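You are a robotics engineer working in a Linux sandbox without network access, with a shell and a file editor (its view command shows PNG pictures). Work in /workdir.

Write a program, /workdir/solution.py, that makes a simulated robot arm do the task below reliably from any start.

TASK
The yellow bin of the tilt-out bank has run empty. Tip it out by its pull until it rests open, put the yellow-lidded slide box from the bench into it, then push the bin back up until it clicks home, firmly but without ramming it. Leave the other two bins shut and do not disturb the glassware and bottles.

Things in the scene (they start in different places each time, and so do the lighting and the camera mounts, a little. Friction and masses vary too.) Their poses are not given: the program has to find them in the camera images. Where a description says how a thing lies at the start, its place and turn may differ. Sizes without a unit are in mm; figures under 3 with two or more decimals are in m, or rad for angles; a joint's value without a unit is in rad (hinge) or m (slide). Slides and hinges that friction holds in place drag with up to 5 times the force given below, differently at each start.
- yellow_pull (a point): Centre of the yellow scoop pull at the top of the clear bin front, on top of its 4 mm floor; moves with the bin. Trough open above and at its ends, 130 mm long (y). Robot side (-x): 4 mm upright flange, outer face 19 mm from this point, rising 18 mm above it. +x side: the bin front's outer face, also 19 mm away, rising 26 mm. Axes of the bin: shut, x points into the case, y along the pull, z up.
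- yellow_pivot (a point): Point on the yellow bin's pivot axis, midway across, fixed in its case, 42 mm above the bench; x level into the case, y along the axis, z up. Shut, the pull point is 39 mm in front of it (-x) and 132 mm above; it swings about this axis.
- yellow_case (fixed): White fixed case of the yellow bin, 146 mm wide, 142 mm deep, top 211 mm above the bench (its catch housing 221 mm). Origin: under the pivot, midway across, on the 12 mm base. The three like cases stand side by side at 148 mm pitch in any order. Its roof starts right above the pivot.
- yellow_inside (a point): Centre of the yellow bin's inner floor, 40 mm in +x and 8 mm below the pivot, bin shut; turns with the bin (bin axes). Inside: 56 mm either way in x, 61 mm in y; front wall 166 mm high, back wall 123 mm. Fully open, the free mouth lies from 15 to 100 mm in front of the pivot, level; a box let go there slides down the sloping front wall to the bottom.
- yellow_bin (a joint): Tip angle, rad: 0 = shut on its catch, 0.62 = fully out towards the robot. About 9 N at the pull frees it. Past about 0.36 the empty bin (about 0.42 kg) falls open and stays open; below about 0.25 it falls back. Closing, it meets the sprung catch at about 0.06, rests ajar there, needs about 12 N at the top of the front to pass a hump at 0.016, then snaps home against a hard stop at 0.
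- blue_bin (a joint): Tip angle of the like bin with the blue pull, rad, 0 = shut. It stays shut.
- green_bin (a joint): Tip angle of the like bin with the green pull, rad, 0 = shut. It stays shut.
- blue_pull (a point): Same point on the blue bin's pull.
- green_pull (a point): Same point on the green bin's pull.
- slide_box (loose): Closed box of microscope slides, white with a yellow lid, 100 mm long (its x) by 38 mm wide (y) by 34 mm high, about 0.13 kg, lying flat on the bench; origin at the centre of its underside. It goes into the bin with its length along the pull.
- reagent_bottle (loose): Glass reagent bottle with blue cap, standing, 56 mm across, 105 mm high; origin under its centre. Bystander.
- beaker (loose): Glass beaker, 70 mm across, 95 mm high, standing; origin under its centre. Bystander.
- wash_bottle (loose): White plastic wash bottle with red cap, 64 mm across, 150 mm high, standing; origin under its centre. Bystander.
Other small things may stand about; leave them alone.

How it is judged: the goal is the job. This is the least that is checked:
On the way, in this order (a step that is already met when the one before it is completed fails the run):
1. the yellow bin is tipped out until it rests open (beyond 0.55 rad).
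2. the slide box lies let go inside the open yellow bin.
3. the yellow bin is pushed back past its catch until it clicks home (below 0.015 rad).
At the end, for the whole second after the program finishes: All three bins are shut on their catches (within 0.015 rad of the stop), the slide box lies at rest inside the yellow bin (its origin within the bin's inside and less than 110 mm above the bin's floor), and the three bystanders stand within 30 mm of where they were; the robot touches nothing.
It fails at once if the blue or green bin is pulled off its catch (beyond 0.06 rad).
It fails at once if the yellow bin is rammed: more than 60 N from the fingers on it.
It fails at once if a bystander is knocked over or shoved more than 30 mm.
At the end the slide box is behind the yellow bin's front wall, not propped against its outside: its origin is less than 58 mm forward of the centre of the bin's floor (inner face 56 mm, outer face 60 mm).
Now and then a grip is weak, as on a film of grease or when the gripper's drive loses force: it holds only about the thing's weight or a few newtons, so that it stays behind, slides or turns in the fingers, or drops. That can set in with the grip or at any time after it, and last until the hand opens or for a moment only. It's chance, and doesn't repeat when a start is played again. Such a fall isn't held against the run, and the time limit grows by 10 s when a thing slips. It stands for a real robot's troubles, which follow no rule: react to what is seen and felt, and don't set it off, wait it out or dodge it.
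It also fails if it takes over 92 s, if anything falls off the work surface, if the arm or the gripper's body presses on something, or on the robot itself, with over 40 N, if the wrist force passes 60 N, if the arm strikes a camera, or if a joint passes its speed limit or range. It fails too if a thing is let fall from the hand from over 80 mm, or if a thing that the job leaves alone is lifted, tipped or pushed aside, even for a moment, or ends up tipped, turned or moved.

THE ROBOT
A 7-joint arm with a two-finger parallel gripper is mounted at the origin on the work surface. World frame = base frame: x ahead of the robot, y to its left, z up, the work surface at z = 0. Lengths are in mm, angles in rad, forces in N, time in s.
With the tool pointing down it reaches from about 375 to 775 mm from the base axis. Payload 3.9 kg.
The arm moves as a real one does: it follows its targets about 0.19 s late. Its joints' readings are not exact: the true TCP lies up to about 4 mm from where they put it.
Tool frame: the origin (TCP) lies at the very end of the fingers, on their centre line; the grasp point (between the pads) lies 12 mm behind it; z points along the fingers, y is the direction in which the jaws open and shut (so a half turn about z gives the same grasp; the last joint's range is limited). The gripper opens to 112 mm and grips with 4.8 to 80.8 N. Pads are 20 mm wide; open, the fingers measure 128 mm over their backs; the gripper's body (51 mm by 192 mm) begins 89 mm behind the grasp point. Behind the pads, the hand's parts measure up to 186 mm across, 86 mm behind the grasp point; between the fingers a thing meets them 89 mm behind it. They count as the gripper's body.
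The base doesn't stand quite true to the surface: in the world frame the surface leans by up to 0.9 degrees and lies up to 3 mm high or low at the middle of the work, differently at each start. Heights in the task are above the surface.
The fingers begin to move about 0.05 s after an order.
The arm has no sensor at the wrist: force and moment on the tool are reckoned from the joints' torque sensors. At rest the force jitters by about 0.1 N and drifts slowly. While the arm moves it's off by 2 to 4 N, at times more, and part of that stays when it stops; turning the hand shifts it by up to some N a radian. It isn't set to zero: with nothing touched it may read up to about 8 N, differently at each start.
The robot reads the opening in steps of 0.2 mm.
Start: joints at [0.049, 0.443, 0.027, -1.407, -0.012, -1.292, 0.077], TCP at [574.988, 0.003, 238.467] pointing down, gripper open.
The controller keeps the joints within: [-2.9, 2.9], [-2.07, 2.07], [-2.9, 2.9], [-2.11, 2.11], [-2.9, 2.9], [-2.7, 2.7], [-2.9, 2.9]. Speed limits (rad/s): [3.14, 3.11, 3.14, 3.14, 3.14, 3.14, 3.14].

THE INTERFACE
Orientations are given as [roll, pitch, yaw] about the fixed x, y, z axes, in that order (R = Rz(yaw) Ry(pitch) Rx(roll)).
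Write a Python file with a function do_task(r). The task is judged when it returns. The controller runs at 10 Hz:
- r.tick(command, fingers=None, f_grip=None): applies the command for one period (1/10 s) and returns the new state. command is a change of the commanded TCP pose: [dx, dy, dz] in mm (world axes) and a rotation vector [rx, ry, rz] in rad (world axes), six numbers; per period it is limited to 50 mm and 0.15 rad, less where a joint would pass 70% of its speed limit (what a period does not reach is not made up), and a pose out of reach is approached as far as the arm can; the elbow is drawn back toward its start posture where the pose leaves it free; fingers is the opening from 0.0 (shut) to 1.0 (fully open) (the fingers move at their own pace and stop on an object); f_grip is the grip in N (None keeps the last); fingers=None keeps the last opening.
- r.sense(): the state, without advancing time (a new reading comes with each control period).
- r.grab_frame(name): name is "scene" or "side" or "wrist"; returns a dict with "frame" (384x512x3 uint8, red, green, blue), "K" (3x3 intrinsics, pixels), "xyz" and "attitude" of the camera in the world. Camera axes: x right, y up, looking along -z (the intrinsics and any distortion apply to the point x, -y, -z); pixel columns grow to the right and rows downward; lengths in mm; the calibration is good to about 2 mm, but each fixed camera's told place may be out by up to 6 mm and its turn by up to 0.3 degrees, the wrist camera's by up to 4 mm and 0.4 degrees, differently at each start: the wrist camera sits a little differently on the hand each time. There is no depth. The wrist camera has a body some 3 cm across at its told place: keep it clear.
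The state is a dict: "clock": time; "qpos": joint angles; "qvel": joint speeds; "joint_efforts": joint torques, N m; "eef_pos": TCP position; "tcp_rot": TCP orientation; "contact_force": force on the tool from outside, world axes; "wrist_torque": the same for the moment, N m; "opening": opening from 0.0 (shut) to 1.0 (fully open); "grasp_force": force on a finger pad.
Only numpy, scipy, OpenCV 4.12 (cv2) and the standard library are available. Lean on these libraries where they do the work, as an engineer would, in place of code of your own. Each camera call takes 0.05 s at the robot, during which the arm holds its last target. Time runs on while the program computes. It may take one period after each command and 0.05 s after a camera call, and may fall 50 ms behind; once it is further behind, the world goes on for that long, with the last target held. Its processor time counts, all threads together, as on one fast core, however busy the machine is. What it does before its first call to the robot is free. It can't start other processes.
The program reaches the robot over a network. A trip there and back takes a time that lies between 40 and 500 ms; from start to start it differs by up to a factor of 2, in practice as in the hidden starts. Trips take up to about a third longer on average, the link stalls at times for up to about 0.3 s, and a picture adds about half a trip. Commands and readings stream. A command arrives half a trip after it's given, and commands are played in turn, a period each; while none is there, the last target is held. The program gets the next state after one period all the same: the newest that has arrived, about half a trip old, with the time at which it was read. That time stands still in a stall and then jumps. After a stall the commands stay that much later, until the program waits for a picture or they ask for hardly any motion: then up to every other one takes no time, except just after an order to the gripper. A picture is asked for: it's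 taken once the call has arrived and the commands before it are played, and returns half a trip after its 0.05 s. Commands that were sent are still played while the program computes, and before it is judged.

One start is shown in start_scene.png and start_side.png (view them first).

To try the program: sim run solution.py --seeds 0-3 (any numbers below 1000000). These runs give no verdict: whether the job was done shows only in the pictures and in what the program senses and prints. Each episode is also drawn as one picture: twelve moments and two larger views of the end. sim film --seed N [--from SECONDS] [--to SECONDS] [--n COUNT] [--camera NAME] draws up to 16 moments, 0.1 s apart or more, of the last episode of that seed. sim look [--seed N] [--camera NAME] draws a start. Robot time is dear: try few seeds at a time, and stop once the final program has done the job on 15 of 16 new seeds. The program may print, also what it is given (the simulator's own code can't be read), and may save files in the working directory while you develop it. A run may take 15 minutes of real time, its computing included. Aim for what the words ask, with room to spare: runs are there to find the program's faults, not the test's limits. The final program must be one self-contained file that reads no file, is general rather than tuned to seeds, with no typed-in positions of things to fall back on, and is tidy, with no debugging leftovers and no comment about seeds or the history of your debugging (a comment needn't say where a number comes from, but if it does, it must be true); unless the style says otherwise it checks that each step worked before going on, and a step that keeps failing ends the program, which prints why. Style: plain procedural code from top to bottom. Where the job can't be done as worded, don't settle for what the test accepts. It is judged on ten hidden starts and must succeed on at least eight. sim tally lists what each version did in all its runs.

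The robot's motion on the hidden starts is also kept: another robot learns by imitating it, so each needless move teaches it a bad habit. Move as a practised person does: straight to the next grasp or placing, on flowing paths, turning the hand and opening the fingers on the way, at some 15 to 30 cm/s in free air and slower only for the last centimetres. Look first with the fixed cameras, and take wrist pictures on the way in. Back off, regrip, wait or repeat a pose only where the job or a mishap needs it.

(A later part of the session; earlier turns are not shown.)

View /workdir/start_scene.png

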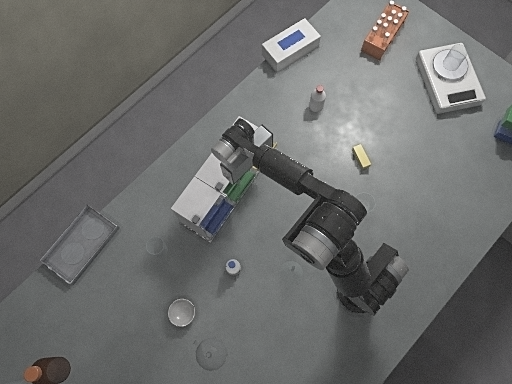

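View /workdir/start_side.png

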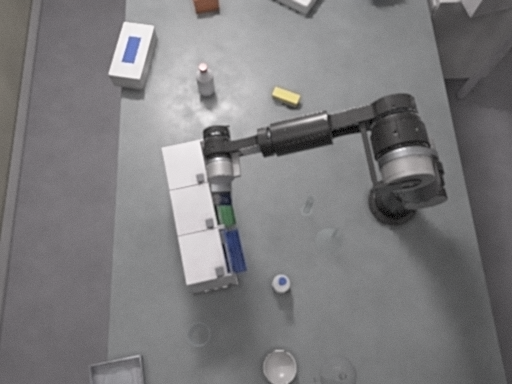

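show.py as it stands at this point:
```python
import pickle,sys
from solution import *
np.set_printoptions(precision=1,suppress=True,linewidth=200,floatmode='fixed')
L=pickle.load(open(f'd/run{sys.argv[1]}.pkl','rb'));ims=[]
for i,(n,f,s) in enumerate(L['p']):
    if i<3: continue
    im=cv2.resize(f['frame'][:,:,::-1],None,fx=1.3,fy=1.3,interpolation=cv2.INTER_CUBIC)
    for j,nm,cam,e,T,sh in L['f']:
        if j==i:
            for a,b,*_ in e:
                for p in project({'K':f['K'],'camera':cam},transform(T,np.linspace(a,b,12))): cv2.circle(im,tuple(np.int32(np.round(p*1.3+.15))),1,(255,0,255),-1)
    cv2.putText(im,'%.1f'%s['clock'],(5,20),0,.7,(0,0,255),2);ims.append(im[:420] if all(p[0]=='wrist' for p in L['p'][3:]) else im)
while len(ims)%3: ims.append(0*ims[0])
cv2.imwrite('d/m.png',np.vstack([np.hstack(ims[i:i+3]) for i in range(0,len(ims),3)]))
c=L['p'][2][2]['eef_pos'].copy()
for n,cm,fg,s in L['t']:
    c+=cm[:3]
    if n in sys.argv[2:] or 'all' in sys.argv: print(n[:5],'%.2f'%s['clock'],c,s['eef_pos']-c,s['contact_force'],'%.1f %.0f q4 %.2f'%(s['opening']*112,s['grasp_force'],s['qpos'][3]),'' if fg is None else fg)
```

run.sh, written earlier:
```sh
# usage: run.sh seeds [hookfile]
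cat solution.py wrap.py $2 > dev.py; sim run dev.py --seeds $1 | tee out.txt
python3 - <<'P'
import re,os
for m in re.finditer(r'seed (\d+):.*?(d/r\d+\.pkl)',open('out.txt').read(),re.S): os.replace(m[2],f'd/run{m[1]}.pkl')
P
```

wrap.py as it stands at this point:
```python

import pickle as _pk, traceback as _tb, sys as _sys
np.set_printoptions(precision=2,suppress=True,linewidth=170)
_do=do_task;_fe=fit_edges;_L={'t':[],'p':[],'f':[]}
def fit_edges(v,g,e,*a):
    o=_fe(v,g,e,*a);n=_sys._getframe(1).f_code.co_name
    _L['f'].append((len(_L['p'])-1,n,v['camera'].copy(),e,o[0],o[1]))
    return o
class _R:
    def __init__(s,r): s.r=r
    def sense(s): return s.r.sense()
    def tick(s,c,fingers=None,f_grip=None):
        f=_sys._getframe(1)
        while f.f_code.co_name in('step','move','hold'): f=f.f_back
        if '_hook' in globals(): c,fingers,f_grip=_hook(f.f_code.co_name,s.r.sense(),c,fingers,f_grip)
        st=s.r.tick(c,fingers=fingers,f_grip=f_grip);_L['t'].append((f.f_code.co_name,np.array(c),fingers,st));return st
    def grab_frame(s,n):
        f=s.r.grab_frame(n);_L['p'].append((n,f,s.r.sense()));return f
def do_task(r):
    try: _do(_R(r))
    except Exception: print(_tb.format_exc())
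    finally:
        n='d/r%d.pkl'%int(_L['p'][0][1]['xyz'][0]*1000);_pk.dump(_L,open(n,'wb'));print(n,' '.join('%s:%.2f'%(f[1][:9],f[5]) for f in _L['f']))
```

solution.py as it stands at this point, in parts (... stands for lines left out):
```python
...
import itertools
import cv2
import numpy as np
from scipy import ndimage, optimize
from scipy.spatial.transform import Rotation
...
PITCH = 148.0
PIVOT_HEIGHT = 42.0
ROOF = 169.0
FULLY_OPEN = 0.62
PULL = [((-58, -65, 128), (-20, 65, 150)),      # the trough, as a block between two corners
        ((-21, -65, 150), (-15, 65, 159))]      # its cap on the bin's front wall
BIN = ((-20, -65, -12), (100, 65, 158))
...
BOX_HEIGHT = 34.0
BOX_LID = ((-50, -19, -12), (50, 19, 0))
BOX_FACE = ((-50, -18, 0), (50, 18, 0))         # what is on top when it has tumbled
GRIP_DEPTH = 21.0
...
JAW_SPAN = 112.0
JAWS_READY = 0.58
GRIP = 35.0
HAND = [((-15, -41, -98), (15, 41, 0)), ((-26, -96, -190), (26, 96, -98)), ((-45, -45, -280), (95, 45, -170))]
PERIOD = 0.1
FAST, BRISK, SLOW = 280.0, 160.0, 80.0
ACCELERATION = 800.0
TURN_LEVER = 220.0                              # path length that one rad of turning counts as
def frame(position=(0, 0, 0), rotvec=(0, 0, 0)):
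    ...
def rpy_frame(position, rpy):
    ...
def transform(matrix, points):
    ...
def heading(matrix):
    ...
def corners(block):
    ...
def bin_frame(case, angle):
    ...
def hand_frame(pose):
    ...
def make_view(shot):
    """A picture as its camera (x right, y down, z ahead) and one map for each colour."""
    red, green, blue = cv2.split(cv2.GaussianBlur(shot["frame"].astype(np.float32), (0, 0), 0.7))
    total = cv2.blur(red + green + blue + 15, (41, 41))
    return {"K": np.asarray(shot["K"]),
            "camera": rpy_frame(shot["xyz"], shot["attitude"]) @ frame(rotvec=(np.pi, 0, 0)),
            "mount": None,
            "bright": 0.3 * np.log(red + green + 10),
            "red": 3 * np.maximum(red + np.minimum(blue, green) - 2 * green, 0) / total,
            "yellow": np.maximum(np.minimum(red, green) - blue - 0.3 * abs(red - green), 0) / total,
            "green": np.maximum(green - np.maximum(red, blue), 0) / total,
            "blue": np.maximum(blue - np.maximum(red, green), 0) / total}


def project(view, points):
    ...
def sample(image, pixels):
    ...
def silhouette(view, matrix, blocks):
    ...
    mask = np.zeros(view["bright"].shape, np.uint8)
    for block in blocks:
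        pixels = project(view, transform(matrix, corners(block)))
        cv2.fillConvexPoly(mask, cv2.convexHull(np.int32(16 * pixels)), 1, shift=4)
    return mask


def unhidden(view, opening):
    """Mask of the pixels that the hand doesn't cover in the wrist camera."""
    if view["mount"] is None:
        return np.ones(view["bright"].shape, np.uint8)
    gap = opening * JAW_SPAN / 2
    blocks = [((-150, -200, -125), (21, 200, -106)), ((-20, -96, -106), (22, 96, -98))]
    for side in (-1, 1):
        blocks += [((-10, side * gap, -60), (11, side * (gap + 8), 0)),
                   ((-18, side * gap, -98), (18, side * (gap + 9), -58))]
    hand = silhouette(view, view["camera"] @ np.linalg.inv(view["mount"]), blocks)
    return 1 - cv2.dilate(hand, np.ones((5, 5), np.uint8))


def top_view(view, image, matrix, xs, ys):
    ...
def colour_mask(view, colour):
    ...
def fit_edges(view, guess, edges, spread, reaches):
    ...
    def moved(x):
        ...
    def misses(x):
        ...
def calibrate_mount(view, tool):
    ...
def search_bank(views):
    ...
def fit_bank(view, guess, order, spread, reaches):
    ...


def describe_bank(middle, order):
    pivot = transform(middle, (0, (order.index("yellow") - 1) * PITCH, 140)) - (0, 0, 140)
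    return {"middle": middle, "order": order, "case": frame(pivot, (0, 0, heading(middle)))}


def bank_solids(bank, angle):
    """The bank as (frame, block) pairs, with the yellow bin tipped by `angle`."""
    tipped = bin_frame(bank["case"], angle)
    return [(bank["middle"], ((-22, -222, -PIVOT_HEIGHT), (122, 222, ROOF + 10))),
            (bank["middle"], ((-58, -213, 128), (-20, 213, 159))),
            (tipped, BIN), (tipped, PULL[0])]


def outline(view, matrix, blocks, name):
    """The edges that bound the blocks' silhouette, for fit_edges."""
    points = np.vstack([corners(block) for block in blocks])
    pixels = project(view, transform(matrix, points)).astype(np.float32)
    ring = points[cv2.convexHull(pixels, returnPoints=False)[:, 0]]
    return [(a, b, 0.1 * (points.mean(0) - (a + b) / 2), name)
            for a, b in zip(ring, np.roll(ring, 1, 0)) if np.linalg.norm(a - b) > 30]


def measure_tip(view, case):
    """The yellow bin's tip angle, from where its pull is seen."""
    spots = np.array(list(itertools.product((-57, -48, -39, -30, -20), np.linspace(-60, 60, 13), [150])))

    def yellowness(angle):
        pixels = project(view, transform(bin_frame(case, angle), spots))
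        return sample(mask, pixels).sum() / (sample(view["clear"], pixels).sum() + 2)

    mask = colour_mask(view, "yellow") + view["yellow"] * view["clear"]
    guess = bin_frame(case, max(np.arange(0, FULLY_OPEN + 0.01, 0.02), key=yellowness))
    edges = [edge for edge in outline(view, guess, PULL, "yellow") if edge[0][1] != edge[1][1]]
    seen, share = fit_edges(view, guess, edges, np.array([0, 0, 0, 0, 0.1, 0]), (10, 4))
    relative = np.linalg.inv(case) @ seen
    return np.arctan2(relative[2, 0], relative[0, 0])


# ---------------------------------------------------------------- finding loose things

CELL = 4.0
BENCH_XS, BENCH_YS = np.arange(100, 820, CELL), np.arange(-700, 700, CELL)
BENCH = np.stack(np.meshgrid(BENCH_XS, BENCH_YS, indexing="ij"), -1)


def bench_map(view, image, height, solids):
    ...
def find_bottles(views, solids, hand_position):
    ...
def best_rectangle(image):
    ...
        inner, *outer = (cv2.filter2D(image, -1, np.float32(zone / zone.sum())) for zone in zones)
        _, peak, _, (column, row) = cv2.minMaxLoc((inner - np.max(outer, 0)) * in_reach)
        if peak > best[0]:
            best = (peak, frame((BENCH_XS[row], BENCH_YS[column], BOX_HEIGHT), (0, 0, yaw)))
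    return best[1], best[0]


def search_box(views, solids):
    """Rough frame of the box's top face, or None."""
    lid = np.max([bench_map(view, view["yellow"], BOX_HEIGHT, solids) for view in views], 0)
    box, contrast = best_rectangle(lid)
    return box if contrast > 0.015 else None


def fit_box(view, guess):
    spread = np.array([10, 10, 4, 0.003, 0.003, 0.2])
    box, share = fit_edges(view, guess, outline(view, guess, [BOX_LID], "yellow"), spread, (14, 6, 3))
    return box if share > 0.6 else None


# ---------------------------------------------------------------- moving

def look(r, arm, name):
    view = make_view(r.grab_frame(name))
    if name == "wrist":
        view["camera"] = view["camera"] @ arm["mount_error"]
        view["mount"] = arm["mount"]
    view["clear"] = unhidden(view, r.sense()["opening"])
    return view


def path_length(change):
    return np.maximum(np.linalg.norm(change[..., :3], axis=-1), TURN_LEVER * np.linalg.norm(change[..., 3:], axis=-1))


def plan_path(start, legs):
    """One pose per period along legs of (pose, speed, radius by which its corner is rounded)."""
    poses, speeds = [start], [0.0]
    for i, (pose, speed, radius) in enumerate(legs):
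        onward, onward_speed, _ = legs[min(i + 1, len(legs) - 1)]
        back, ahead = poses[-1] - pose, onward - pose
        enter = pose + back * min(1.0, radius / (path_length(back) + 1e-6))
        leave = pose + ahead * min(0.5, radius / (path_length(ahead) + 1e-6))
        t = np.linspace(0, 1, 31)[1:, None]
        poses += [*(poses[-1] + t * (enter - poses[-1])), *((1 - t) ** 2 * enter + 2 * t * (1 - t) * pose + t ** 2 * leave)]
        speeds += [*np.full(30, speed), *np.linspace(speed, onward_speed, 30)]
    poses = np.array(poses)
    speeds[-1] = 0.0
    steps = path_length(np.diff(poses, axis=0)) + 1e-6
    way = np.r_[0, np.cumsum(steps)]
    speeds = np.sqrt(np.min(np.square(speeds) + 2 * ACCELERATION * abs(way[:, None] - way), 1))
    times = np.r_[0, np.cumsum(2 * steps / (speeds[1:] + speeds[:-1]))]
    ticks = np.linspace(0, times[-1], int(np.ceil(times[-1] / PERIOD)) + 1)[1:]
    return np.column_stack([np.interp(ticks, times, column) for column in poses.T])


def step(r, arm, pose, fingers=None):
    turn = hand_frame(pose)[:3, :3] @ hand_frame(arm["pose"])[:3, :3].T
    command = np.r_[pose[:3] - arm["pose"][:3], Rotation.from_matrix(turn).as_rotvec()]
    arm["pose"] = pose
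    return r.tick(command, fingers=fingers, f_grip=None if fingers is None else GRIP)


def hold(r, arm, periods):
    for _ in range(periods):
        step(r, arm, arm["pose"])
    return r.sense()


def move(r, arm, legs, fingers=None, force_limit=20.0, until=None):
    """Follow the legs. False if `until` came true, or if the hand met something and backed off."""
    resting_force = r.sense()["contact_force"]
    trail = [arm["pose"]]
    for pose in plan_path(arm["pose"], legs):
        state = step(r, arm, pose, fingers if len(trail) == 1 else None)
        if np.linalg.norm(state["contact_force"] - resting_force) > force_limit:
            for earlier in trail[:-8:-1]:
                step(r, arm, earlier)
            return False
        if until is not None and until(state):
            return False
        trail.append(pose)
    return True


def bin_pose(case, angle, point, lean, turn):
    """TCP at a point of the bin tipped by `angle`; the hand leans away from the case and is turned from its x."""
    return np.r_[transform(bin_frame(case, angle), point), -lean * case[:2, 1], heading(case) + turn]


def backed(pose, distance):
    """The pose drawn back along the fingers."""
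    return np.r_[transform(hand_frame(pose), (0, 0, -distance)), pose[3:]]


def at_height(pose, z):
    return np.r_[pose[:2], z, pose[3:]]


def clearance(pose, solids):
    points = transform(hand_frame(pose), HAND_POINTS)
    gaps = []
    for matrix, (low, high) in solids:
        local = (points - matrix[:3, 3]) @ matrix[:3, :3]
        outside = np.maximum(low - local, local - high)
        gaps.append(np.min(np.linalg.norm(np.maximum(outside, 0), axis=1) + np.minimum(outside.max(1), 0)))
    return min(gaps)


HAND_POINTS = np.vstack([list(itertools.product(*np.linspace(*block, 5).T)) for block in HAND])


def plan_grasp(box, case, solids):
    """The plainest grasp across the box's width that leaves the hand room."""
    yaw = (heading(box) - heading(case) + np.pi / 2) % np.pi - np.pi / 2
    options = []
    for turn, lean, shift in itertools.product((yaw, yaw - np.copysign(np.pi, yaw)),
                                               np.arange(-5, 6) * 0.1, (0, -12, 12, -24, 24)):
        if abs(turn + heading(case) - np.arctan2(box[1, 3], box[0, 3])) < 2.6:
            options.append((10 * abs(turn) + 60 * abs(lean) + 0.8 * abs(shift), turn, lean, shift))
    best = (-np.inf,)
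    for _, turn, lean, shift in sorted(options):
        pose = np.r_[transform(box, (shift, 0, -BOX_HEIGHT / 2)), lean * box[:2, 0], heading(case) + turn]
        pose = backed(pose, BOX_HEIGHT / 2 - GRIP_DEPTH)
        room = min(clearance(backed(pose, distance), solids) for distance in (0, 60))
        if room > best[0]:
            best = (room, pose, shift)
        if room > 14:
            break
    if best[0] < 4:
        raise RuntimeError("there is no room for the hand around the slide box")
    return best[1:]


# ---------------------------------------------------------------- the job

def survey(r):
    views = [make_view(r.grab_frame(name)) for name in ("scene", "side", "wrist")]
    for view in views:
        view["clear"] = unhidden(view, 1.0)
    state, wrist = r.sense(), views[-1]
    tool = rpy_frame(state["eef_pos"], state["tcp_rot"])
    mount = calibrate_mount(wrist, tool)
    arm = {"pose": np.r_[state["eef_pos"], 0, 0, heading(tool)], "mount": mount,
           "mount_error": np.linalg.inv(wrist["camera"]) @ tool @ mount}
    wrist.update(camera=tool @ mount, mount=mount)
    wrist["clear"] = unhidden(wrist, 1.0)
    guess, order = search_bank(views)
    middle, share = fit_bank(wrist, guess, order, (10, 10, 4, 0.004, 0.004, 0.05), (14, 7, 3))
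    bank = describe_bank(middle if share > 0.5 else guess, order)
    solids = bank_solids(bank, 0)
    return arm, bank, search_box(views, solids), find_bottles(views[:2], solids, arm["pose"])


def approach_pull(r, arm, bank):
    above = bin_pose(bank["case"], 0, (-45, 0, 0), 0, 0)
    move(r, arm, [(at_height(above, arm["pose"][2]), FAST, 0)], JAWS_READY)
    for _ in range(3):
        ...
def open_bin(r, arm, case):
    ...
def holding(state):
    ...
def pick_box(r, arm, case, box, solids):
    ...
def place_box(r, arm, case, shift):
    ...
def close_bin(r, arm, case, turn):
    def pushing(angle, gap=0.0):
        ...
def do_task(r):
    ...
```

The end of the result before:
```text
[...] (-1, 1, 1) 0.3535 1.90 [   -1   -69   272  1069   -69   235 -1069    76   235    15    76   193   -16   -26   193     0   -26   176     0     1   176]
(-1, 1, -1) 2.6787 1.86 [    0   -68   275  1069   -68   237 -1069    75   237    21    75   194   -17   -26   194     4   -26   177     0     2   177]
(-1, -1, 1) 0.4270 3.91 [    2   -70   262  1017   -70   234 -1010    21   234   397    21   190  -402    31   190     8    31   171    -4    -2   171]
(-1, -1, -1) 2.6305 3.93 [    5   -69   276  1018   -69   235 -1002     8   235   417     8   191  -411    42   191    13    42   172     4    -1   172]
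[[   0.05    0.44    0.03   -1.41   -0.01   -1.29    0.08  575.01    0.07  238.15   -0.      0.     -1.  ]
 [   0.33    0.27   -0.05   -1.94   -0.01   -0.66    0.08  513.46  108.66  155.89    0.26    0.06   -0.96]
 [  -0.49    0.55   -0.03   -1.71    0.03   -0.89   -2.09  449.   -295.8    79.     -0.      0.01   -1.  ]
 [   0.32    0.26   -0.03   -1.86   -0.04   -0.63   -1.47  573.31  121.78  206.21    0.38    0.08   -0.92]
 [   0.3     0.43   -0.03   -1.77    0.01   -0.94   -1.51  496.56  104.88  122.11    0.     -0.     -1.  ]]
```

```bash
cd /workdir; python3 - <<'E'
s=open('solution.py').read()
a=s.index('PULL = [');b=s.index('# ------')
s=s[:a]+'''# A block is given by two opposite corners.
PULL = [((-58, -65, 128), (-20, 65, 150)),              # trough
        ((-21, -65, 150), (-15, 65, 159))]              # cap on the front wall
BIN = [((-20, -65, -12), (-15, 65, 159)),               # front wall
       ((-20, -65, -12), (30, -61, 158)),               # side walls, as far as they come out
       ((-20, 52, -12), (30, 70, 164))]
CRUISE = ROOF + 28                                      # the TCP travels at this height

# The slide box, measured from the centre of its top face.
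BOX_HEIGHT = 34.0
BOX_LID = ((-50, -19, -12), (50, 19, 0))
BOX_FACE = ((-50, -18, 0), (50, 18, 0))                 # what is on top when it has tumbled
GRIP_DEPTH = 21.0

# The hand, in the tool frame, and the arm.
JAW_SPAN = 112.0
JAWS_READY = 0.58
JAWS_RELEASE = 0.44
GRIP = 35.0
HAND = [((-26, -96, -350), (26, 96, -98)),              # body, and the room it needs to rise
        ((-50, -50, -350), (50, 50, -165)),             # wrist
        ((0, -25, -350), (95, 25, -170))]               # camera
SHOULDER = np.array([0, 0, 277.0])
TOOL_LENGTH = 352.0
WRIST_RANGE = (437.0, 820.0)                            # from the shoulder

PERIOD = 0.1
FAST, BRISK, SLOW = 280.0, 170.0, 80.0
ACCELERATION = 800.0
TURN_LEVER = 220.0                                      # path length that one rad of turning counts as


'''+s[b:]
s=s[:s.index('def bank_solids')]+'''def bank_solids(bank, angle):
    """The bank as (frame, block) pairs, with the yellow bin tipped by `angle`."""
    solids = [(bank["middle"], ((-22, -222, -PIVOT_HEIGHT), (122, 222, ROOF))),
              (bank["middle"], ((5, -222, ROOF), (40, 222, ROOF + 10)))]
    for i, colour in enumerate(bank["order"]):
        pivot = bank["middle"] @ frame((0, (i - 1) * PITCH, 0))
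        if colour == "yellow":
            solids += [(bin_frame(pivot, angle), block) for block in PULL + BIN]
        else:
            solids.append((pivot, PULL[0]))
    return solids


'''+s[s.index('def outline'):]
s=s[:s.index('def measure_tip')]+'''def measure_tip(view, case):
    """The yellow bin's tip angle, from where its pull is seen."""
    spots = list(itertools.product((-57, -48, -39, -30, -20), np.linspace(-60, 60, 13), (132, 150)))
    mask = colour_mask(view, "yellow") + view["yellow"] * view["clear"]

    def yellowness(angle):
        pixels = project(view, transform(bin_frame(case, angle), spots))
        return sample(mask, pixels).sum() / (sample(view["clear"], pixels).sum() + 4)

    guess = bin_frame(case, max(np.arange(0, FULLY_OPEN + 0.01, 0.02), key=yellowness))
    edges = [edge for edge in outline(view, guess, PULL, "yellow") if edge[0][1] != edge[1][1]]
    seen, share = fit_edges(view, guess, edges, np.array([0, 0, 0, 0, 0.1, 0]), (10, 4))
    if share == 0:
        raise RuntimeError("the yellow pull isn't to be seen")
    relative = np.linalg.inv(case) @ seen
    return np.arctan2(relative[2, 0], relative[0, 0])


'''+s[s.index('# ---------------------------------------------------------------- finding loose'):]
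s=s[:s.index('def search_box')]+'''def search_box(views, solids):
    """Rough frame of the box's top face, or None. A tumbled box shows as a bright patch in two views."""
    lid = np.max([bench_map(view, view["yellow"], BOX_HEIGHT, solids) for view in views], 0)
    box, contrast = best_rectangle(lid)
    if contrast > 0.012:
        return box
    patches = [bench_map(view, cv2.morphologyEx(view["bright"], cv2.MORPH_TOPHAT, np.ones((61, 61), np.uint8)),
                         BOX_HEIGHT, solids) for view in views]
    box, contrast = best_rectangle(np.sort(patches, 0)[max(len(views) - 2, 0)])
    return box if contrast > 0.04 else None


def fit_box(view, guess):
    """Exact frame of the box's top face, by its lid or else by its white side, or None."""
    spread = np.array([10, 10, 4, 0.003, 0.003, 0.2])
    for block, name in ((BOX_LID, "yellow"), (BOX_FACE, "bright")):
        box = guess
        for reaches in ((16, 7), (4, 3)):
            box, share = fit_edges(view, box, outline(view, box, [block], name), spread, reaches)
        if share > 0.75 and abs(box[2, 3] - BOX_HEIGHT) < 16:
            return frame(box[:3, 3], (0, 0, heading(box)))
    return None


def box_in_bin(view, case):
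    bottom = silhouette(view, bin_frame(case, FULLY_OPEN), [((-16, -35, -8), (60, 35, 40))])
    return np.sum(bottom * colour_mask(view, "yellow")) > 120


def free_bench(views, bank, box):
    """Bench map of the distance to the nearest other thing; glass shows by its faint edges."""
    known = [(bank["middle"], ((-85, -245, -PIVOT_HEIGHT), (145, 245, ROOF))),
             (box, ((-75, -45, -BOX_HEIGHT), (75, 45, 0)))]
    detail = []
    for view in views:
        edges = abs(cv2.GaussianBlur(view["bright"], (0, 0), 0.8) - cv2.GaussianBlur(view["bright"], (0, 0), 2.5))
        edges = cv2.blur(edges, (7, 7))
        detail.append(bench_map(view, edges / np.median(edges), 0, known))
    things = ndimage.binary_opening(np.min(detail, 0) > 2.4, iterations=2)
    return CELL * ndimage.distance_transform_edt(~things)


# ---------------------------------------------------------------- planning

def backed(pose, distance):
    """The pose drawn back along the fingers."""
    return np.r_[transform(hand_frame(pose), (0, 0, -distance)), pose[3:]]


def at_height(pose, z):
    return np.r_[pose[:2], z, pose[3:]]


def reachable(pose):
    return WRIST_RANGE[0] < np.linalg.norm(backed(pose, TOOL_LENGTH)[:3] - SHOULDER) < WRIST_RANGE[1]


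def bin_pose(case, angle, point, lean, turn):
    """TCP at a point of the bin tipped by `angle`, turned from the case's x by `turn`.

    The hand leans away from the case by `lean`, or less where the elbow can't fold that far.
    """
    for lean in np.arange(lean, -0.2, -0.01):
        pose = np.r_[transform(bin_frame(case, angle), point), -lean * case[:2, 1], heading(case) + turn]
        if reachable(pose):
            return pose
    raise RuntimeError("the yellow bin is out of reach")


def clearance(ours, theirs):
    """The least gap between two lists of (frame, block), by separating axes."""
    def unpack(solids):
        return (np.array([transform(matrix, np.mean(block, 0)) for matrix, block in solids]),
                np.array([matrix[:3, :3].T for matrix, _ in solids]),
                np.ptp([block for _, block in solids], axis=1) / 2)

    i, j = np.indices((len(ours), len(theirs))).reshape(2, -1)
    centre_a, axes_a, half_a = (part[i] for part in unpack(ours))
    centre_b, axes_b, half_b = (part[j] for part in unpack(theirs))
    faces = np.hstack([axes_a, axes_b])
    axes = np.hstack([faces, np.cross(axes_a[:, :, None], axes_b[:, None]).reshape(-1, 9, 3) + 1e-9])
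    axes /= np.linalg.norm(axes, axis=2, keepdims=True)
    extent = abs(axes @ faces.transpose(0, 2, 1)) @ np.hstack([half_a, half_b])[..., None]
    return (abs(axes @ (centre_a - centre_b)[..., None]) - extent).max(1).min()


def hand_solids(pose):
    """The hand, and at its tips room for the open fingers or for the box."""
    tool = hand_frame(pose)
    return [(tool, block) for block in HAND + [((-16, -41, -98), (16, 41, 0))]]


def grasp_pose(box, grip, near):
    """The hand's pose for a grip (turn, lean about the box's x and y, shift along it), with a yaw near `near`."""
    turn, roll, pitch, shift = grip
    yaw = near + (heading(box) + turn - near + np.pi) % (2 * np.pi) - np.pi
    pose = np.r_[transform(box, (shift, 0, -BOX_HEIGHT / 2)), box[:2, :2] @ (roll, pitch), yaw]
    return backed(pose, BOX_HEIGHT / 2 - GRIP_DEPTH)


def grasp_room(box, grip, solids):
    """How much room a grip leaves around the hand and around the box as it is lifted."""
    bearing = np.arctan2(box[1, 3], box[0, 3])
    pose = grasp_pose(box, grip, bearing)
    if abs(pose[5] - bearing) > 2.6 or not reachable(pose):
        return -np.inf
    lifted = [(frame(backed(pose, rise)[:3] - pose[:3]) @ box, ((-50, -19, -40), (50, 19, 10))) for rise in (100, 150, 200)]
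    return clearance(hand_solids(pose) + lifted, solids)


def choose_grip(box, solids, least, for_bin=True):
    """The plainest grip that leaves the hand room, or None. Only one across the width fits into the bin."""
    leans, steep = (0, -0.1, 0.1, -0.2, 0.2), (0, -0.15, 0.15, -0.3, 0.3, -0.45, 0.45)
    grips = list(itertools.product((0, np.pi), leans, leans if for_bin else steep, (0, -14, 14)))
    if not for_bin:
        grips += itertools.product((-np.pi / 2, np.pi / 2), steep, [0], [0])

    def awkwardness(grip):
        turn, roll, pitch, shift = grip
        yaw = (heading(box) + turn + np.pi) % (2 * np.pi) - np.pi
        return abs(yaw) + 12 * abs(roll) + 8 * abs(pitch) + 0.06 * abs(shift)

    best = None
    for grip in sorted(grips, key=awkwardness):
        room = grasp_room(box, grip, solids)
        if room > least:
            best, least = grip, room + 1
            if room > 12:
                break
    return best


def choose_spot(box, grip, solids, later_solids, free):
    """The nearest free place for the box from which it can be taken plainly among `later_solids`."""
    places, room = BENCH[::6, ::6].reshape(-1, 2), free[::6, ::6].ravel()
    cost = np.linalg.norm(places - box[:2, 3], axis=1) + 3 * np.maximum(110 - room, 0)
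    for place in places[np.argsort(cost)[:250]]:
        for turn in (0, -0.5, 0.5, -1, 1, -1.5, 1.5):
            spot = frame((*place, box[2, 3]), (0, 0, heading(box) + turn))
            plain = (0 if spot[0, 0] > 0 else np.pi, 0, 0, 0)
            if grasp_room(spot, plain, later_solids) > 20 and grasp_room(spot, grip, solids) > 12:
                return spot
    raise RuntimeError("there is no free place to set the slide box down")


'''+s[s.index('def path_length'):s.index('def step(')]+'''def route(start, goal, case, solids):
    """Legs up, across and down to the goal, with corners as wide as the solids allow."""
    rise, fall = (backed(pose, max(case[2, 3] + CRUISE - pose[2], 0)) for pose in (start, goal))
    for radius in (140, 70, 30, 10):
        legs = [(rise, FAST, radius), (fall, FAST, radius), (goal, FAST, 0)]
        rooms = [clearance(hand_solids(pose) + [(hand_frame(pose), ((-55, -20, -21), (55, 20, 15)))], solids)
                 for pose in plan_path(start, legs)]
        if min(rooms) > min(rooms[0] - 2, rooms[-1] - 2, 11):
            break
    return legs


# ---------------------------------------------------------------- moving

'''+s[s.index('def look('):s.index('def path_length')]+s[s.index('def step('):s.index('def move(')]+'''def move(r, arm, legs, fingers=None, force_limit=22.0, until=None):
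    """Follow the legs. False if `until` came true, or if the hand met something and backed off."""
    state = r.sense()
    free_force = state["contact_force"]
    trail = [arm["pose"]]
    for pose in plan_path(arm["pose"], legs):
        state = step(r, arm, pose, fingers if len(trail) == 1 else None)
        if np.linalg.norm(state["contact_force"] - free_force) > force_limit:
            print("the hand met something")
            for earlier in trail[:-7:-1]:
                step(r, arm, earlier)
            return False
        if until is not None and until(state):
            return False
        trail.append(pose)
    return True


def travel(r, arm, legs, fingers=None):
    if not move(r, arm, legs, fingers):
        raise RuntimeError("something is in the hand's way")


def empty(state):
    return state["opening"] * JAW_SPAN < 28


def let_go(r, arm, opening):
    step(r, arm, arm["pose"], opening)
    for _ in range(10):
        if hold(r, arm, 1)["opening"] > opening - 0.02:
            return
    raise RuntimeError("the fingers don't open")


# ---------------------------------------------------------------- the job

def survey(r):
    """Look before moving. Returns what is known of the arm and of the scene."""
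    views = [make_view(r.grab_frame(name)) for name in ("scene", "side", "wrist")]
    state, wrist = r.sense(), views[-1]
    tool = rpy_frame(state["eef_pos"], state["tcp_rot"])
    mount = calibrate_mount(wrist, tool)
    arm = {"pose": np.r_[state["eef_pos"], 0, 0, heading(tool)], "mount": mount,
           "mount_error": np.linalg.inv(wrist["camera"]) @ tool @ mount}
    wrist["camera"] = tool @ mount
    wrist["clear"] = unhidden(wrist, mount, state["opening"])
    guess, order = search_bank(views)
    middle, share = fit_bank(wrist, guess, order, (10, 10, 4, 0.004, 0.004, 0.05), (14, 7, 3))
    bank = describe_bank(middle if share > 0.5 else guess, order)
    solids = bank_solids(bank, 0)
    return arm, {"bank": bank, "tip": 0.0, "box": search_box(views, solids), "fixed_views": views[:2],
                 "bottles": find_bottles(views[:2], solids, arm["pose"])}


def obstacles(scene, tip=None):
    return bank_solids(scene["bank"], scene["tip"] if tip is None else tip) + scene["bottles"]


def refit_bank(view, bank):
    middle, share = fit_bank(view, bank["middle"], bank["order"], (5, 5, 1.5, 0.002, 0.002, 0.03), (12, 5, 3))
    if share < 0.4:
        raise RuntimeError("the wrist camera doesn't find the bank of bins")
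    return describe_bank(middle, bank["order"])


def open_bin(r, arm, scene):
    """Hook both fingertips into the pull and draw it out along its arc."""
    case = scene["bank"]["case"]
    height = max(arm["pose"][2], case[2, 3] + CRUISE)
    above = at_height(bin_pose(case, 0, (-42, 0, CRUISE), 0, 0), height)
    travel(r, arm, [(backed(arm["pose"], height - arm["pose"][2]), FAST, 40), (above, FAST, 0)], JAWS_READY)
    scene["bank"] = refit_bank(look(r, arm, "wrist"), scene["bank"])
    case = scene["bank"]["case"]
    for depth in (137, 135, 135):
        angle = max(scene["tip"], 0)
        hooked = bin_pose(case, angle, (-38, 0, depth), 0.4 * angle, 0)
        over = backed(hooked, 40)
        legs = [(at_height(arm["pose"], max(arm["pose"][2], over[2])), BRISK, 15), (over, BRISK, 12), (hooked, SLOW, 0)]
        if move(r, arm, legs):
            legs = [(bin_pose(case, a, (-41, 0, depth + 1), 0.4 * a, 0), 50 if a < 0.13 else 120, 6)
                    for a in np.linspace(angle, max(0.52, angle + 0.1), 10)[1:]]
            legs.append((bin_pose(case, FULLY_OPEN, (-22, 0, 195), 0.2, 0), 120, 0))
            move(r, arm, legs, force_limit=35)
        scene["tip"] = measure_tip(look(r, arm, "wrist"), case)
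        print(f"the yellow bin stands at {scene['tip']:.3f} rad")
        if scene["tip"] > 0.56:
            scene["tip"] = FULLY_OPEN
            return
    raise RuntimeError("the yellow bin doesn't stay open")


def pick_box(r, arm, scene, grip, for_bin):
    """Grip the box, looking at it on the way down. Returns the grip used, or None."""
    case, solids, box = scene["bank"]["case"], obstacles(scene), scene["box"]
    bearing = np.arctan2(box[1, 3], box[0, 3])
    opening = JAWS_READY if for_bin else 1.0
    for _ in range(2):
        travel(r, arm, route(arm["pose"], backed(grasp_pose(box, grip, bearing), 80), case, solids), opening)
        view = look(r, arm, "wrist")
        box = fit_box(view, box)
        if box is None:
            guess = search_box([view], solids)
            box = None if guess is None else fit_box(view, guess)
        scene["box"] = box
        if box is None:
            return None
        if np.cos(grasp_pose(box, grip, bearing)[5] - arm["pose"][5]) < 0:
            box = scene["box"] = box @ frame(rotvec=(0, 0, np.pi))
        if grasp_room(box, grip, solids) < 6:
            grip = choose_grip(box, solids, 6, for_bin)
            if grip is None:
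                return None
        grasp = grasp_pose(box, grip, bearing)
        if path_length(backed(grasp, 80) - arm["pose"]) < 70:
            break
    else:
        return None
    if not move(r, arm, [(backed(grasp, 45), BRISK, 10), (backed(grasp, 20), BRISK, 0), (grasp, SLOW, 0)], force_limit=15):
        return None
    hold(r, arm, 1)
    step(r, arm, grasp, 0.0)
    for _ in range(12):
        before, state = r.sense(), hold(r, arm, 1)
        still = state["clock"] > before["clock"] and abs(state["opening"] - before["opening"]) < 0.005
        if state["grasp_force"] > 0.7 * GRIP or (still and state["opening"] < opening - 0.05):
            break
    return None if empty(state) else grip


def set_down(r, arm, scene, spot, grip, opening):
    """Carry the box to a spot on the bench and lower it until the bench takes it."""
    pose = grasp_pose(spot, grip, np.arctan2(spot[1, 3], spot[0, 3]))
    case, solids = scene["bank"]["case"], obstacles(scene)
    legs = [(backed(arm["pose"], 45), BRISK, 25), (backed(pose, 45), FAST, 20), (backed(pose, 20), BRISK, 0)]
    rooms = [clearance(hand_solids(p), solids) for p in plan_path(arm["pose"], legs)]
    if arm["pose"][2] > pose[2] + 45 or min(rooms) < min(rooms[0] - 2, 10):
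        legs = route(arm["pose"], backed(pose, 45), case, solids)
    scene["box"] = None
    if not move(r, arm, legs, until=empty) and not empty(r.sense()):
        raise RuntimeError("something is in the slide box's way")
    if not empty(r.sense()):
        weight = r.sense()["contact_force"][2]
        move(r, arm, [(backed(pose, 6), SLOW, 0), (pose, 30, 0)], until=lambda state: state["contact_force"][2] > weight + 12)
        hold(r, arm, 1)
        let_go(r, arm, opening)
        scene["box"] = spot


def move_box_clear(r, arm, scene):
    """Shift a box that couldn't be taken with the bin open."""
    grip = choose_grip(scene["box"], obstacles(scene), 6, for_bin=False)
    if grip is None and scene["tip"] > 0:
        close_bin(r, arm, scene)
        grip = choose_grip(scene["box"], obstacles(scene), 6, for_bin=False)
    if grip is None:
        raise RuntimeError("the hand can't get at the slide box")
    free = free_bench(scene["fixed_views"], scene["bank"], scene["box"])
    grip = pick_box(r, arm, scene, grip, for_bin=False)
    if grip is not None:
        spot = choose_spot(scene["box"], grip, obstacles(scene), obstacles(scene, FULLY_OPEN), free)
        set_down(r, arm, scene, spot, grip, 1.0)


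def sideways(arm, case):
    """The nearer of the two turns that point the jaws into the case."""
    return np.copysign(np.pi / 2, arm["pose"][5] - heading(case))


def release_pose(case, y, turn):
    """As deep in the open bin as the hand's body allows, with the opened fingers just off the front wall."""
    for lean in np.arange(0.42, 0, -0.02):
        slant = FULLY_OPEN - lean
        height = ROOF * np.cos(lean) - 91
        point = (33 - (11 + height * np.sin(slant)) / np.cos(slant), y, height)
        pose = np.r_[transform(bin_frame(case, lean), point), -lean * case[:2, 1], heading(case) + turn]
        if reachable(pose):
            return pose
    raise RuntimeError("the inside of the yellow bin is out of reach")


def place_box(r, arm, scene, grip):
    """Carry the box to the bin, see how it sits in the fingers, lower it and let go. True if it is in."""
    case, spot = scene["bank"]["case"], scene["box"]
    turn = sideways(arm, case)
    held = np.linalg.inv(hand_frame(arm["pose"])) @ spot

    def centred(held):
        return release_pose(case, -np.sign(turn) * transform(held, (0, 0, -BOX_HEIGHT / 2))[0], turn)

    scene["box"] = None
    arrived = move(r, arm, route(arm["pose"], backed(centred(held), 125), case, obstacles(scene)), until=empty)
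    if empty(r.sense()):
        print("the slide box slipped from the fingers")
        return False
    view = look(r, arm, "wrist")
    tool = view["camera"] @ np.linalg.inv(arm["mount"])
    box, share = fit_edges(view, tool @ held, outline(view, tool @ held, [BOX_LID], "yellow"),
                           np.array([5, 1, 6, 0.02, 0.2, 0.01]), (20, 8, 3))
    seen = np.linalg.inv(tool) @ box
    if share > 0.7:
        held = seen
    if not arrived or abs(held[2, 0]) > 0.5:
        print("the slide box has to be gripped anew")
        set_down(r, arm, scene, spot, grip, JAWS_READY)
        return False
    low = centred(held)
    lowered = move(r, arm, [(backed(low, 90), BRISK, 15), (backed(low, 20), BRISK, 0), (low, SLOW, 0)],
                   force_limit=15, until=empty)
    if lowered:
        hold(r, arm, 1)
        let_go(r, arm, JAWS_RELEASE)
    travel(r, arm, [(backed(low, 108), FAST, 0)])
    if not lowered and not empty(r.sense()):
        set_down(r, arm, scene, spot, grip, JAWS_READY)
        return False
    scene["let_go_inside"] = lowered
    return box_in_bin(look(r, arm, "wrist"), case)


def find_box(r, arm, scene):
    """Look for the box on the bench and in the bin, moving the arm out of the way if need be. True if it is in."""
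    case, solids = scene["bank"]["case"], obstacles(scene)
    lookouts = [None] + [bin_pose(case, 0, (-130, y, CRUISE + 50), 0, 0) for y in (150 - case[1, 3], -150 - case[1, 3])]
    if scene["tip"] > 0:
        lookouts.insert(1, backed(release_pose(case, 0, sideways(arm, case)), 108))
    for lookout in lookouts:
        if lookout is not None and path_length(lookout - arm["pose"]) > 30:
            travel(r, arm, route(arm["pose"], lookout, case, solids), JAWS_READY)
        views = [look(r, arm, name) for name in ("scene", "side", "wrist")]
        if scene["tip"] > 0 and lookout is lookouts[1] and box_in_bin(views[2], case):
            return True
        scene.update(box=search_box(views, solids), fixed_views=views[:2])
        if scene["box"] is not None:
            return False
        if scene.get("let_go_inside"):
            return True
    raise RuntimeError("the slide box isn't to be seen")


def close_bin(r, arm, scene):
    """Push the top of the bin front up its arc with the shut fingers, then press it through the catch."""
    case = scene["bank"]["case"]
    turn = sideways(arm, case)

    def pushing(angle, gap=0.0):
        top = transform(bin_frame(np.eye(4), angle), (-21, 0, 158))
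        return bin_pose(case, 0, top - (8 + gap, 0, 16), 0, turn)

    start = pushing(FULLY_OPEN, 8)
    over = at_height(start, start[2] + 50)
    near = path_length(over - arm["pose"]) < 120 and arm["pose"][2] > over[2] - 15
    legs = [] if near else route(arm["pose"], over, case, obstacles(scene))[:-1]
    legs += [(over, FAST, 25), (start, 120, 4)]
    legs += [(pushing(a), 60 if a > 0.55 else 120, 6) for a in np.linspace(FULLY_OPEN, 0.08, 10)]
    for press in (9, 13, 16):
        free_force = r.sense()["contact_force"]

        def push(state):
            return (free_force - state["contact_force"]) @ case[:3, 0]

        move(r, arm, legs + [(pushing(0, -press), 25, 0)], 0.0, force_limit=42, until=lambda state: push(state) > 28)
        if path_length(arm["pose"] - pushing(0)) > 20:
            move(r, arm, [(arm["pose"] - np.r_[15 * case[:3, 0], 0, 0, 0], SLOW, 0)], force_limit=np.inf)
            raise RuntimeError("the yellow bin is blocked")
        force = push(hold(r, arm, 2))
        move(r, arm, [(pushing(0, 8), 60, 3), (backed(pushing(0, 8), 55), BRISK, 0)], force_limit=np.inf)
        view = look(r, arm, "wrist")
        angle = measure_tip(view, refit_bank(view, scene["bank"])["case"])
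        print(f"pressed with {force:.0f} N; the yellow bin stands at {angle:.3f} rad")
        if angle < 0.025:
            scene["tip"] = 0.0
            return
        legs = [(pushing(angle, 5), SLOW, 2)]
    raise RuntimeError("the yellow bin doesn't click home")


def refill(r):
    arm, scene = survey(r)
    for _ in range(7):
        if scene["box"] is None and find_box(r, arm, scene):
            break
        grip = choose_grip(scene["box"], obstacles(scene, FULLY_OPEN), 6 if scene["tip"] > 0 else 10)
        if grip is None:
            print("the slide box has to be moved clear first")
            move_box_clear(r, arm, scene)
            continue
        if scene["tip"] == 0:
            open_bin(r, arm, scene)
        grip = pick_box(r, arm, scene, grip, for_bin=True)
        if grip is not None and place_box(r, arm, scene, grip):
            break
    else:
        raise RuntimeError("the slide box can't be got into the bin")
    close_bin(r, arm, scene)


def do_task(r):
    try:
        refill(r)
        print("done: the slide box is in the yellow bin and the bin is shut")
    except RuntimeError as reason:
        print("stopped:", reason)
'''
s=s.replace('''"mount": None,''','''"clear": np.ones(red.shape, np.uint8),''')
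s=s.replace('''def unhidden(view, opening):''','''def unhidden(view, mount, opening):''').replace('''    if view["mount"] is None:
        return np.ones(view["bright"].shape, np.uint8)
''','').replace('np.linalg.inv(view["mount"])','np.linalg.inv(mount)')
s=s.replace('''        view["mount"] = arm["mount"]
    view["clear"] = unhidden(view, r.sense()["opening"])''','''        view["clear"] = unhidden(view, arm["mount"], r.sense()["opening"])''')
open('solution.py','w').write(s)
E
sed -i "s/('step','move','hold')/('step','move','hold','travel','let_go')/" wrap.py
bash run.sh 1; python3 show.py 1 open_bin close_bin; sim tally | tail -3
```

View /workdir/d/m.png

```text
seed 1: ran (18.28 s, 0.33 s of it while the program computed)
  peaks (forces smoothed over 0.04 s; joint_speed as a share of its limit): {'wrist_N': 26.95, 'joint_speed': 0.5}
  printed:
    the yellow bin stands at 0.592 rad
    pressed with 21 N; the yellow bin stands at -0.001 rad
    done: the slide box is in the yellow bin and the bin is shut
    d/r156151.pkl calibrate:1.00 fit_bank:1.00 fit_bank:0.97 measure_t:0.64 fit_box:1.00 fit_box:1.00 place_box:1.00 fit_bank:0.95 measure_t:0.84
seed 1 drawn, picture: /workdir/pics/film_11_1.png
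1 run
open_ 0.83 [575.0   3.2 238.2] [-0.0 -3.1 -0.0] [-0.2 -3.2 -0.8] 112.0 0 q4 -1.41 0.58
open_ 0.93 [576.1  12.7 238.4] [ -1.1 -12.6  -0.3] [-0.3 -3.1 -0.8] 106.1 0 q4 -1.41 
open_ 1.03 [578.0  28.6 238.5] [ -2.6 -28.0   0.0] [-0.2 -4.2 -0.0] 94.5 0 q4 -1.41 
open_ 1.13 [580.7  50.7 238.5] [ -3.9 -44.1   0.8] [ 1.2 -3.3 -0.4] 81.9 0 q4 -1.40 
open_ 1.23 [583.7  75.6 238.5] [ -5.3 -56.2   2.2] [-0.5 -2.2  0.3] 69.6 0 q4 -1.40 
open_ 1.33 [586.3  97.7 238.5] [ -5.7 -59.2   2.8] [ 0.7 -3.8  1.1] 65.6 0 q4 -1.39 
open_ 1.43 [588.2 113.5 238.5] [ -5.0 -52.2   2.2] [ 0.0 -1.0 -0.9] 65.1 0 q4 -1.38 
open_ 1.53 [589.3 123.0 238.5] [ -3.8 -38.9   1.3] [ 1.4  0.1 -0.4] 64.9 0 q4 -1.37 
open_ 1.63 [589.7 126.3 238.5] [ -2.3 -23.6   0.7] [ 0.9 -0.7 -0.3] 64.9 0 q4 -1.35 
open_ 1.90 [590.7 126.4 235.2] [-0.9 -2.3  3.8] [ 0.1 -2.0 -0.8] 64.9 0 q4 -1.33 
open_ 2.00 [593.4 126.6 225.0] [-3.4 -1.5 13.9] [ 0.3 -1.8  0.6] 64.9 0 q4 -1.33 
open_ 2.10 [595.1 126.8 213.1] [-5.2 -1.0 24.1] [-0.5 -2.0 -0.6] 64.9 0 q4 -1.33 
open_ 2.20 [595.3 126.8 204.8] [-1.5  1.1 27.4] [ 0.8 -2.2 -1.2] 64.9 0 q4 -1.33 
open_ 2.30 [595.3 126.8 197.3] [ 0.1  2.4 24.6] [ 0.3  0.1 -0.7] 64.9 0 q4 -1.34 
open_ 2.40 [595.3 126.8 189.8] [ 0.3  1.2 21.7] [ 1.4  0.2 -1.4] 64.9 0 q4 -1.36 
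open_ 2.50 [595.3 126.8 182.4] [ 0.6  0.0 20.7] [-0.4 -0.5 -1.6] 64.9 0 q4 -1.37 
open_ 2.60 [595.3 126.8 178.9] [ 0.8 -0.6 16.6] [ 0.5 -0.3 -1.7] 64.9 0 q4 -1.38 
open_ 2.70 [592.0 126.1 178.4] [ 4.0 -0.0  9.9] [ 0.2 -0.5 -1.2] 64.9 0 q4 -1.39 
open_ 2.80 [587.2 125.1 177.6] [8.3 1.3 5.2] [ 0.4  0.3 -2.1] 64.9 0 q4 -1.40 
open_ 2.89 [582.5 124.1 176.3] [11.2  2.1  1.9] [ 0.0 -0.8 -0.1] 64.9 0 q4 -1.41 
open_ 3.00 [577.1 122.9 174.2] [13.4  2.6  0.3] [ 4.1 -0.4  6.3] 64.9 4 q4 -1.44 
open_ 3.10 [567.3 120.8 169.4] [21.8  4.5  5.1] [10.0  1.3 -6.0] 64.9 5 q4 -1.46 
open_ 3.20 [557.2 118.6 163.4] [23.0  4.8  8.3] [ 1.0 -1.4  0.3] 64.9 0 q4 -1.50 
open_ 3.31 [547.6 116.5 156.6] [24.8  5.2 11.3] [-0.1 -1.3  0.8] 64.9 1 q4 -1.55 
open_ 3.41 [538.6 114.5 149.0] [25.1  5.4 14.6] [ 0.5 -0.7  2.6] 64.9 1 q4 -1.62 
open_ 3.48 [529.4 112.5 144.1] [27.1  5.9 15.4] [1.0 0.2 2.0] 64.9 1 q4 -1.67 
open_ 3.60 [523.2 111.2 154.2] [22.0  4.9 -2.4] [ 1.3 -0.3 -0.1] 64.9 1 q4 -1.75 
open_ 3.70 [517.4 109.9 164.6] [ 18.3   3.7 -18.0] [-0.1 -1.2 -3.6] 64.9 0 q4 -1.81 
open_ 3.79 [511.5 108.6 174.9] [ 16.1   3.1 -26.7] [-0.6  0.1 -2.8] 64.9 0 q4 -1.84 
open_ 3.91 [506.2 107.5 184.3] [ 16.5   3.5 -26.0] [ 0.4 -0.9  0.1] 64.9 0 q4 -1.85 
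open_ 3.99 [504.2 107.0 187.8] [ 14.1   3.1 -20.5] [-1.0 -1.7 -0.5] 64.9 0 q4 -1.86 
close 13.28 [569.6 121.2 201.5] [ 4.2  0.8 -1.4] [-0.7  5.3  1.3] 49.3 0 q4 -1.89 0.0
close 13.39 [562.1 119.5 200.3] [10.1  2.1  0.7] [-0.5  4.6  1.3] 42.4 0 q4 -1.88 
close 13.48 [549.6 116.8 198.4] [20.3  4.4  3.5] [0.1 5.5 1.1] 31.7 0 q4 -1.88 
close 13.58 [532.4 113.1 195.7] [32.2  7.2  8.6] [-0.8  4.8  0.2] 19.4 0 q4 -1.86 
close 13.68 [516.2 109.6 189.0] [39.6  8.3 15.3] [-0.5  5.1  0.5] 6.9 0 q4 -1.82 
close 13.78 [510.6 108.4 173.4] [32.5  7.2 28.4] [ 0.2  4.3 -1.5] 0.9 0 q4 -1.77 
close 13.88 [510.4 108.4 161.3] [19.5  4.6 35.3] [-0.2  4.9 -0.2] 0.5 0 q4 -1.71 
close 13.97 [510.4 108.4 149.7] [10.5  2.7 37.7] [0.5 5.4 0.9] 0.5 0 q4 -1.69 
close 14.07 [513.8 109.1 142.3] [ 1.5  0.8 32.9] [-0.9  5.3 -0.7] 0.5 0 q4 -1.68 
close 14.18 [519.2 110.3 143.6] [-5.7 -0.7 19.7] [ 1.8  4.6 -0.5] 0.5 0 q4 -1.68 
close 14.28 [523.9 111.3 147.4] [-9.8 -1.9  5.5] [-1.8  4.7 -1.5] 0.5 0 q4 -1.69 
close 14.38 [531.7 113.0 153.7] [-17.3  -3.9  -7.5] [-2.2  4.0 -2.5] 0.5 0 q4 -1.69 
close 14.48 [541.0 115.0 160.3] [-21.1  -4.6 -14.0] [-7.2  3.1  3.9] 0.5 3 q4 -1.67 
close 14.58 [550.8 117.2 166.2] [-25.5  -5.6 -15.3] [-6.7  2.9  6.8] 0.5 4 q4 -1.65 
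close 14.68 [561.0 119.4 171.3] [-27.7  -6.1 -14.4] [-5.0  2.2  5.4] 0.5 3 q4 -1.62 
close 14.78 [571.5 121.7 175.6] [-27.2  -4.9 -13.0] [-0.5  3.4 -0.3] 0.5 0 q4 -1.58 
close 14.88 [582.3 124.0 179.2] [-28.1  -4.7 -11.4] [-0.7  5.1 -1.0] 0.5 0 q4 -1.54 
close 14.98 [592.1 126.1 181.5] [-27.6  -4.4  -8.9] [ 0.5  2.9 -0.8] 0.5 0 q4 -1.51 
close 15.07 [596.8 127.2 182.2] [-22.6  -3.2  -5.8] [ 0.9  3.5 -0.9] 0.5 0 q4 -1.47 
close 15.18 [599.2 127.7 182.4] [-14.2  -1.3  -2.8] [ 0.6  4.3 -0.6] 0.5 0 q4 -1.43 
close 15.28 [601.6 128.2 182.7] [-9.4 -0.7 -1.5] [ 0.1  5.5 -2.3] 0.5 0 q4 -1.40 
close 15.39 [603.9 128.7 182.9] [-8.5 -0.9 -1.1] [-5.0  3.9 -0.9] 0.5 3 q4 -1.39 
close 15.48 [606.3 129.2 183.2] [-10.5  -1.4  -1.2] [-10.3   2.9   1.4] 0.5 6 q4 -1.38 
close 15.53 [608.7 129.7 183.4] [-11.9  -1.7  -1.3] [-10.7   3.1   0.8] 0.5 6 q4 -1.37 
close 15.68 [611.0 130.3 183.7] [-7.5 -1.0 -0.3] [-0.3  4.9 -1.6] 0.5 0 q4 -1.36 
close 15.78 [612.9 130.7 183.9] [-8.0 -1.3 -0.2] [-11.6   3.4   3.3] 0.5 6 q4 -1.35 
close 15.88 [612.9 130.7 183.9] [-8.0 -1.3 -0.2] [-17.9   3.0   5.8] 0.5 9 q4 -1.34 
close 15.98 [612.9 130.7 183.9] [-8.0 -1.3 -0.2] [-23.1   2.3   8.5] 0.5 11 q4 -1.34 
close 16.08 [609.5 129.9 183.9] [-4.6 -0.6 -0.2] [-25.1   1.6   9.7] 0.5 12 q4 -1.33 
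close 16.18 [603.9 128.7 183.9] [ 0.9  0.6 -0.2] [-25.3   1.5   9.8] 0.5 12 q4 -1.33 
close 16.28 [598.3 127.5 183.9] [ 6.5  1.8 -0.3] [-22.2   2.5  14.2] 0.5 11 q4 -1.33 
close 16.38 [596.2 127.0 192.9] [ 8.5  2.3 -9.8] [-11.3   1.7  11.3] 0.5 5 q4 -1.34 
close 16.48 [596.2 127.0 208.6] [  7.8   2.3 -26.4] [-0.5  4.0 -1.9] 0.5 0 q4 -1.35 
close 16.58 [596.2 127.0 224.5] [  5.7   0.6 -37.9] [ 0.4  4.8 -1.1] 0.5 0 q4 -1.36 
close 16.68 [596.2 127.0 235.2] [  1.1  -1.9 -38.5] [-1.3  3.5 -0.6] 0.5 0 q4 -1.36 
close 16.78 [596.2 127.0 238.9] [  0.8  -2.4 -26.7] [ 0.7  2.7 -1.1] 0.5 0 q4 -1.34 
version 2, dev.py: 1 runs, on seeds 1; peak wrist force 61 N, highest fall 16 mm, largest shift of a thing to be left alone 0 mm
version 3, dev.py: 1 runs, on seeds 1; peak wrist force 27 N, highest fall 18 mm, largest shift of a thing to be left alone 0 mm
The program as it stands hasn't run.
```

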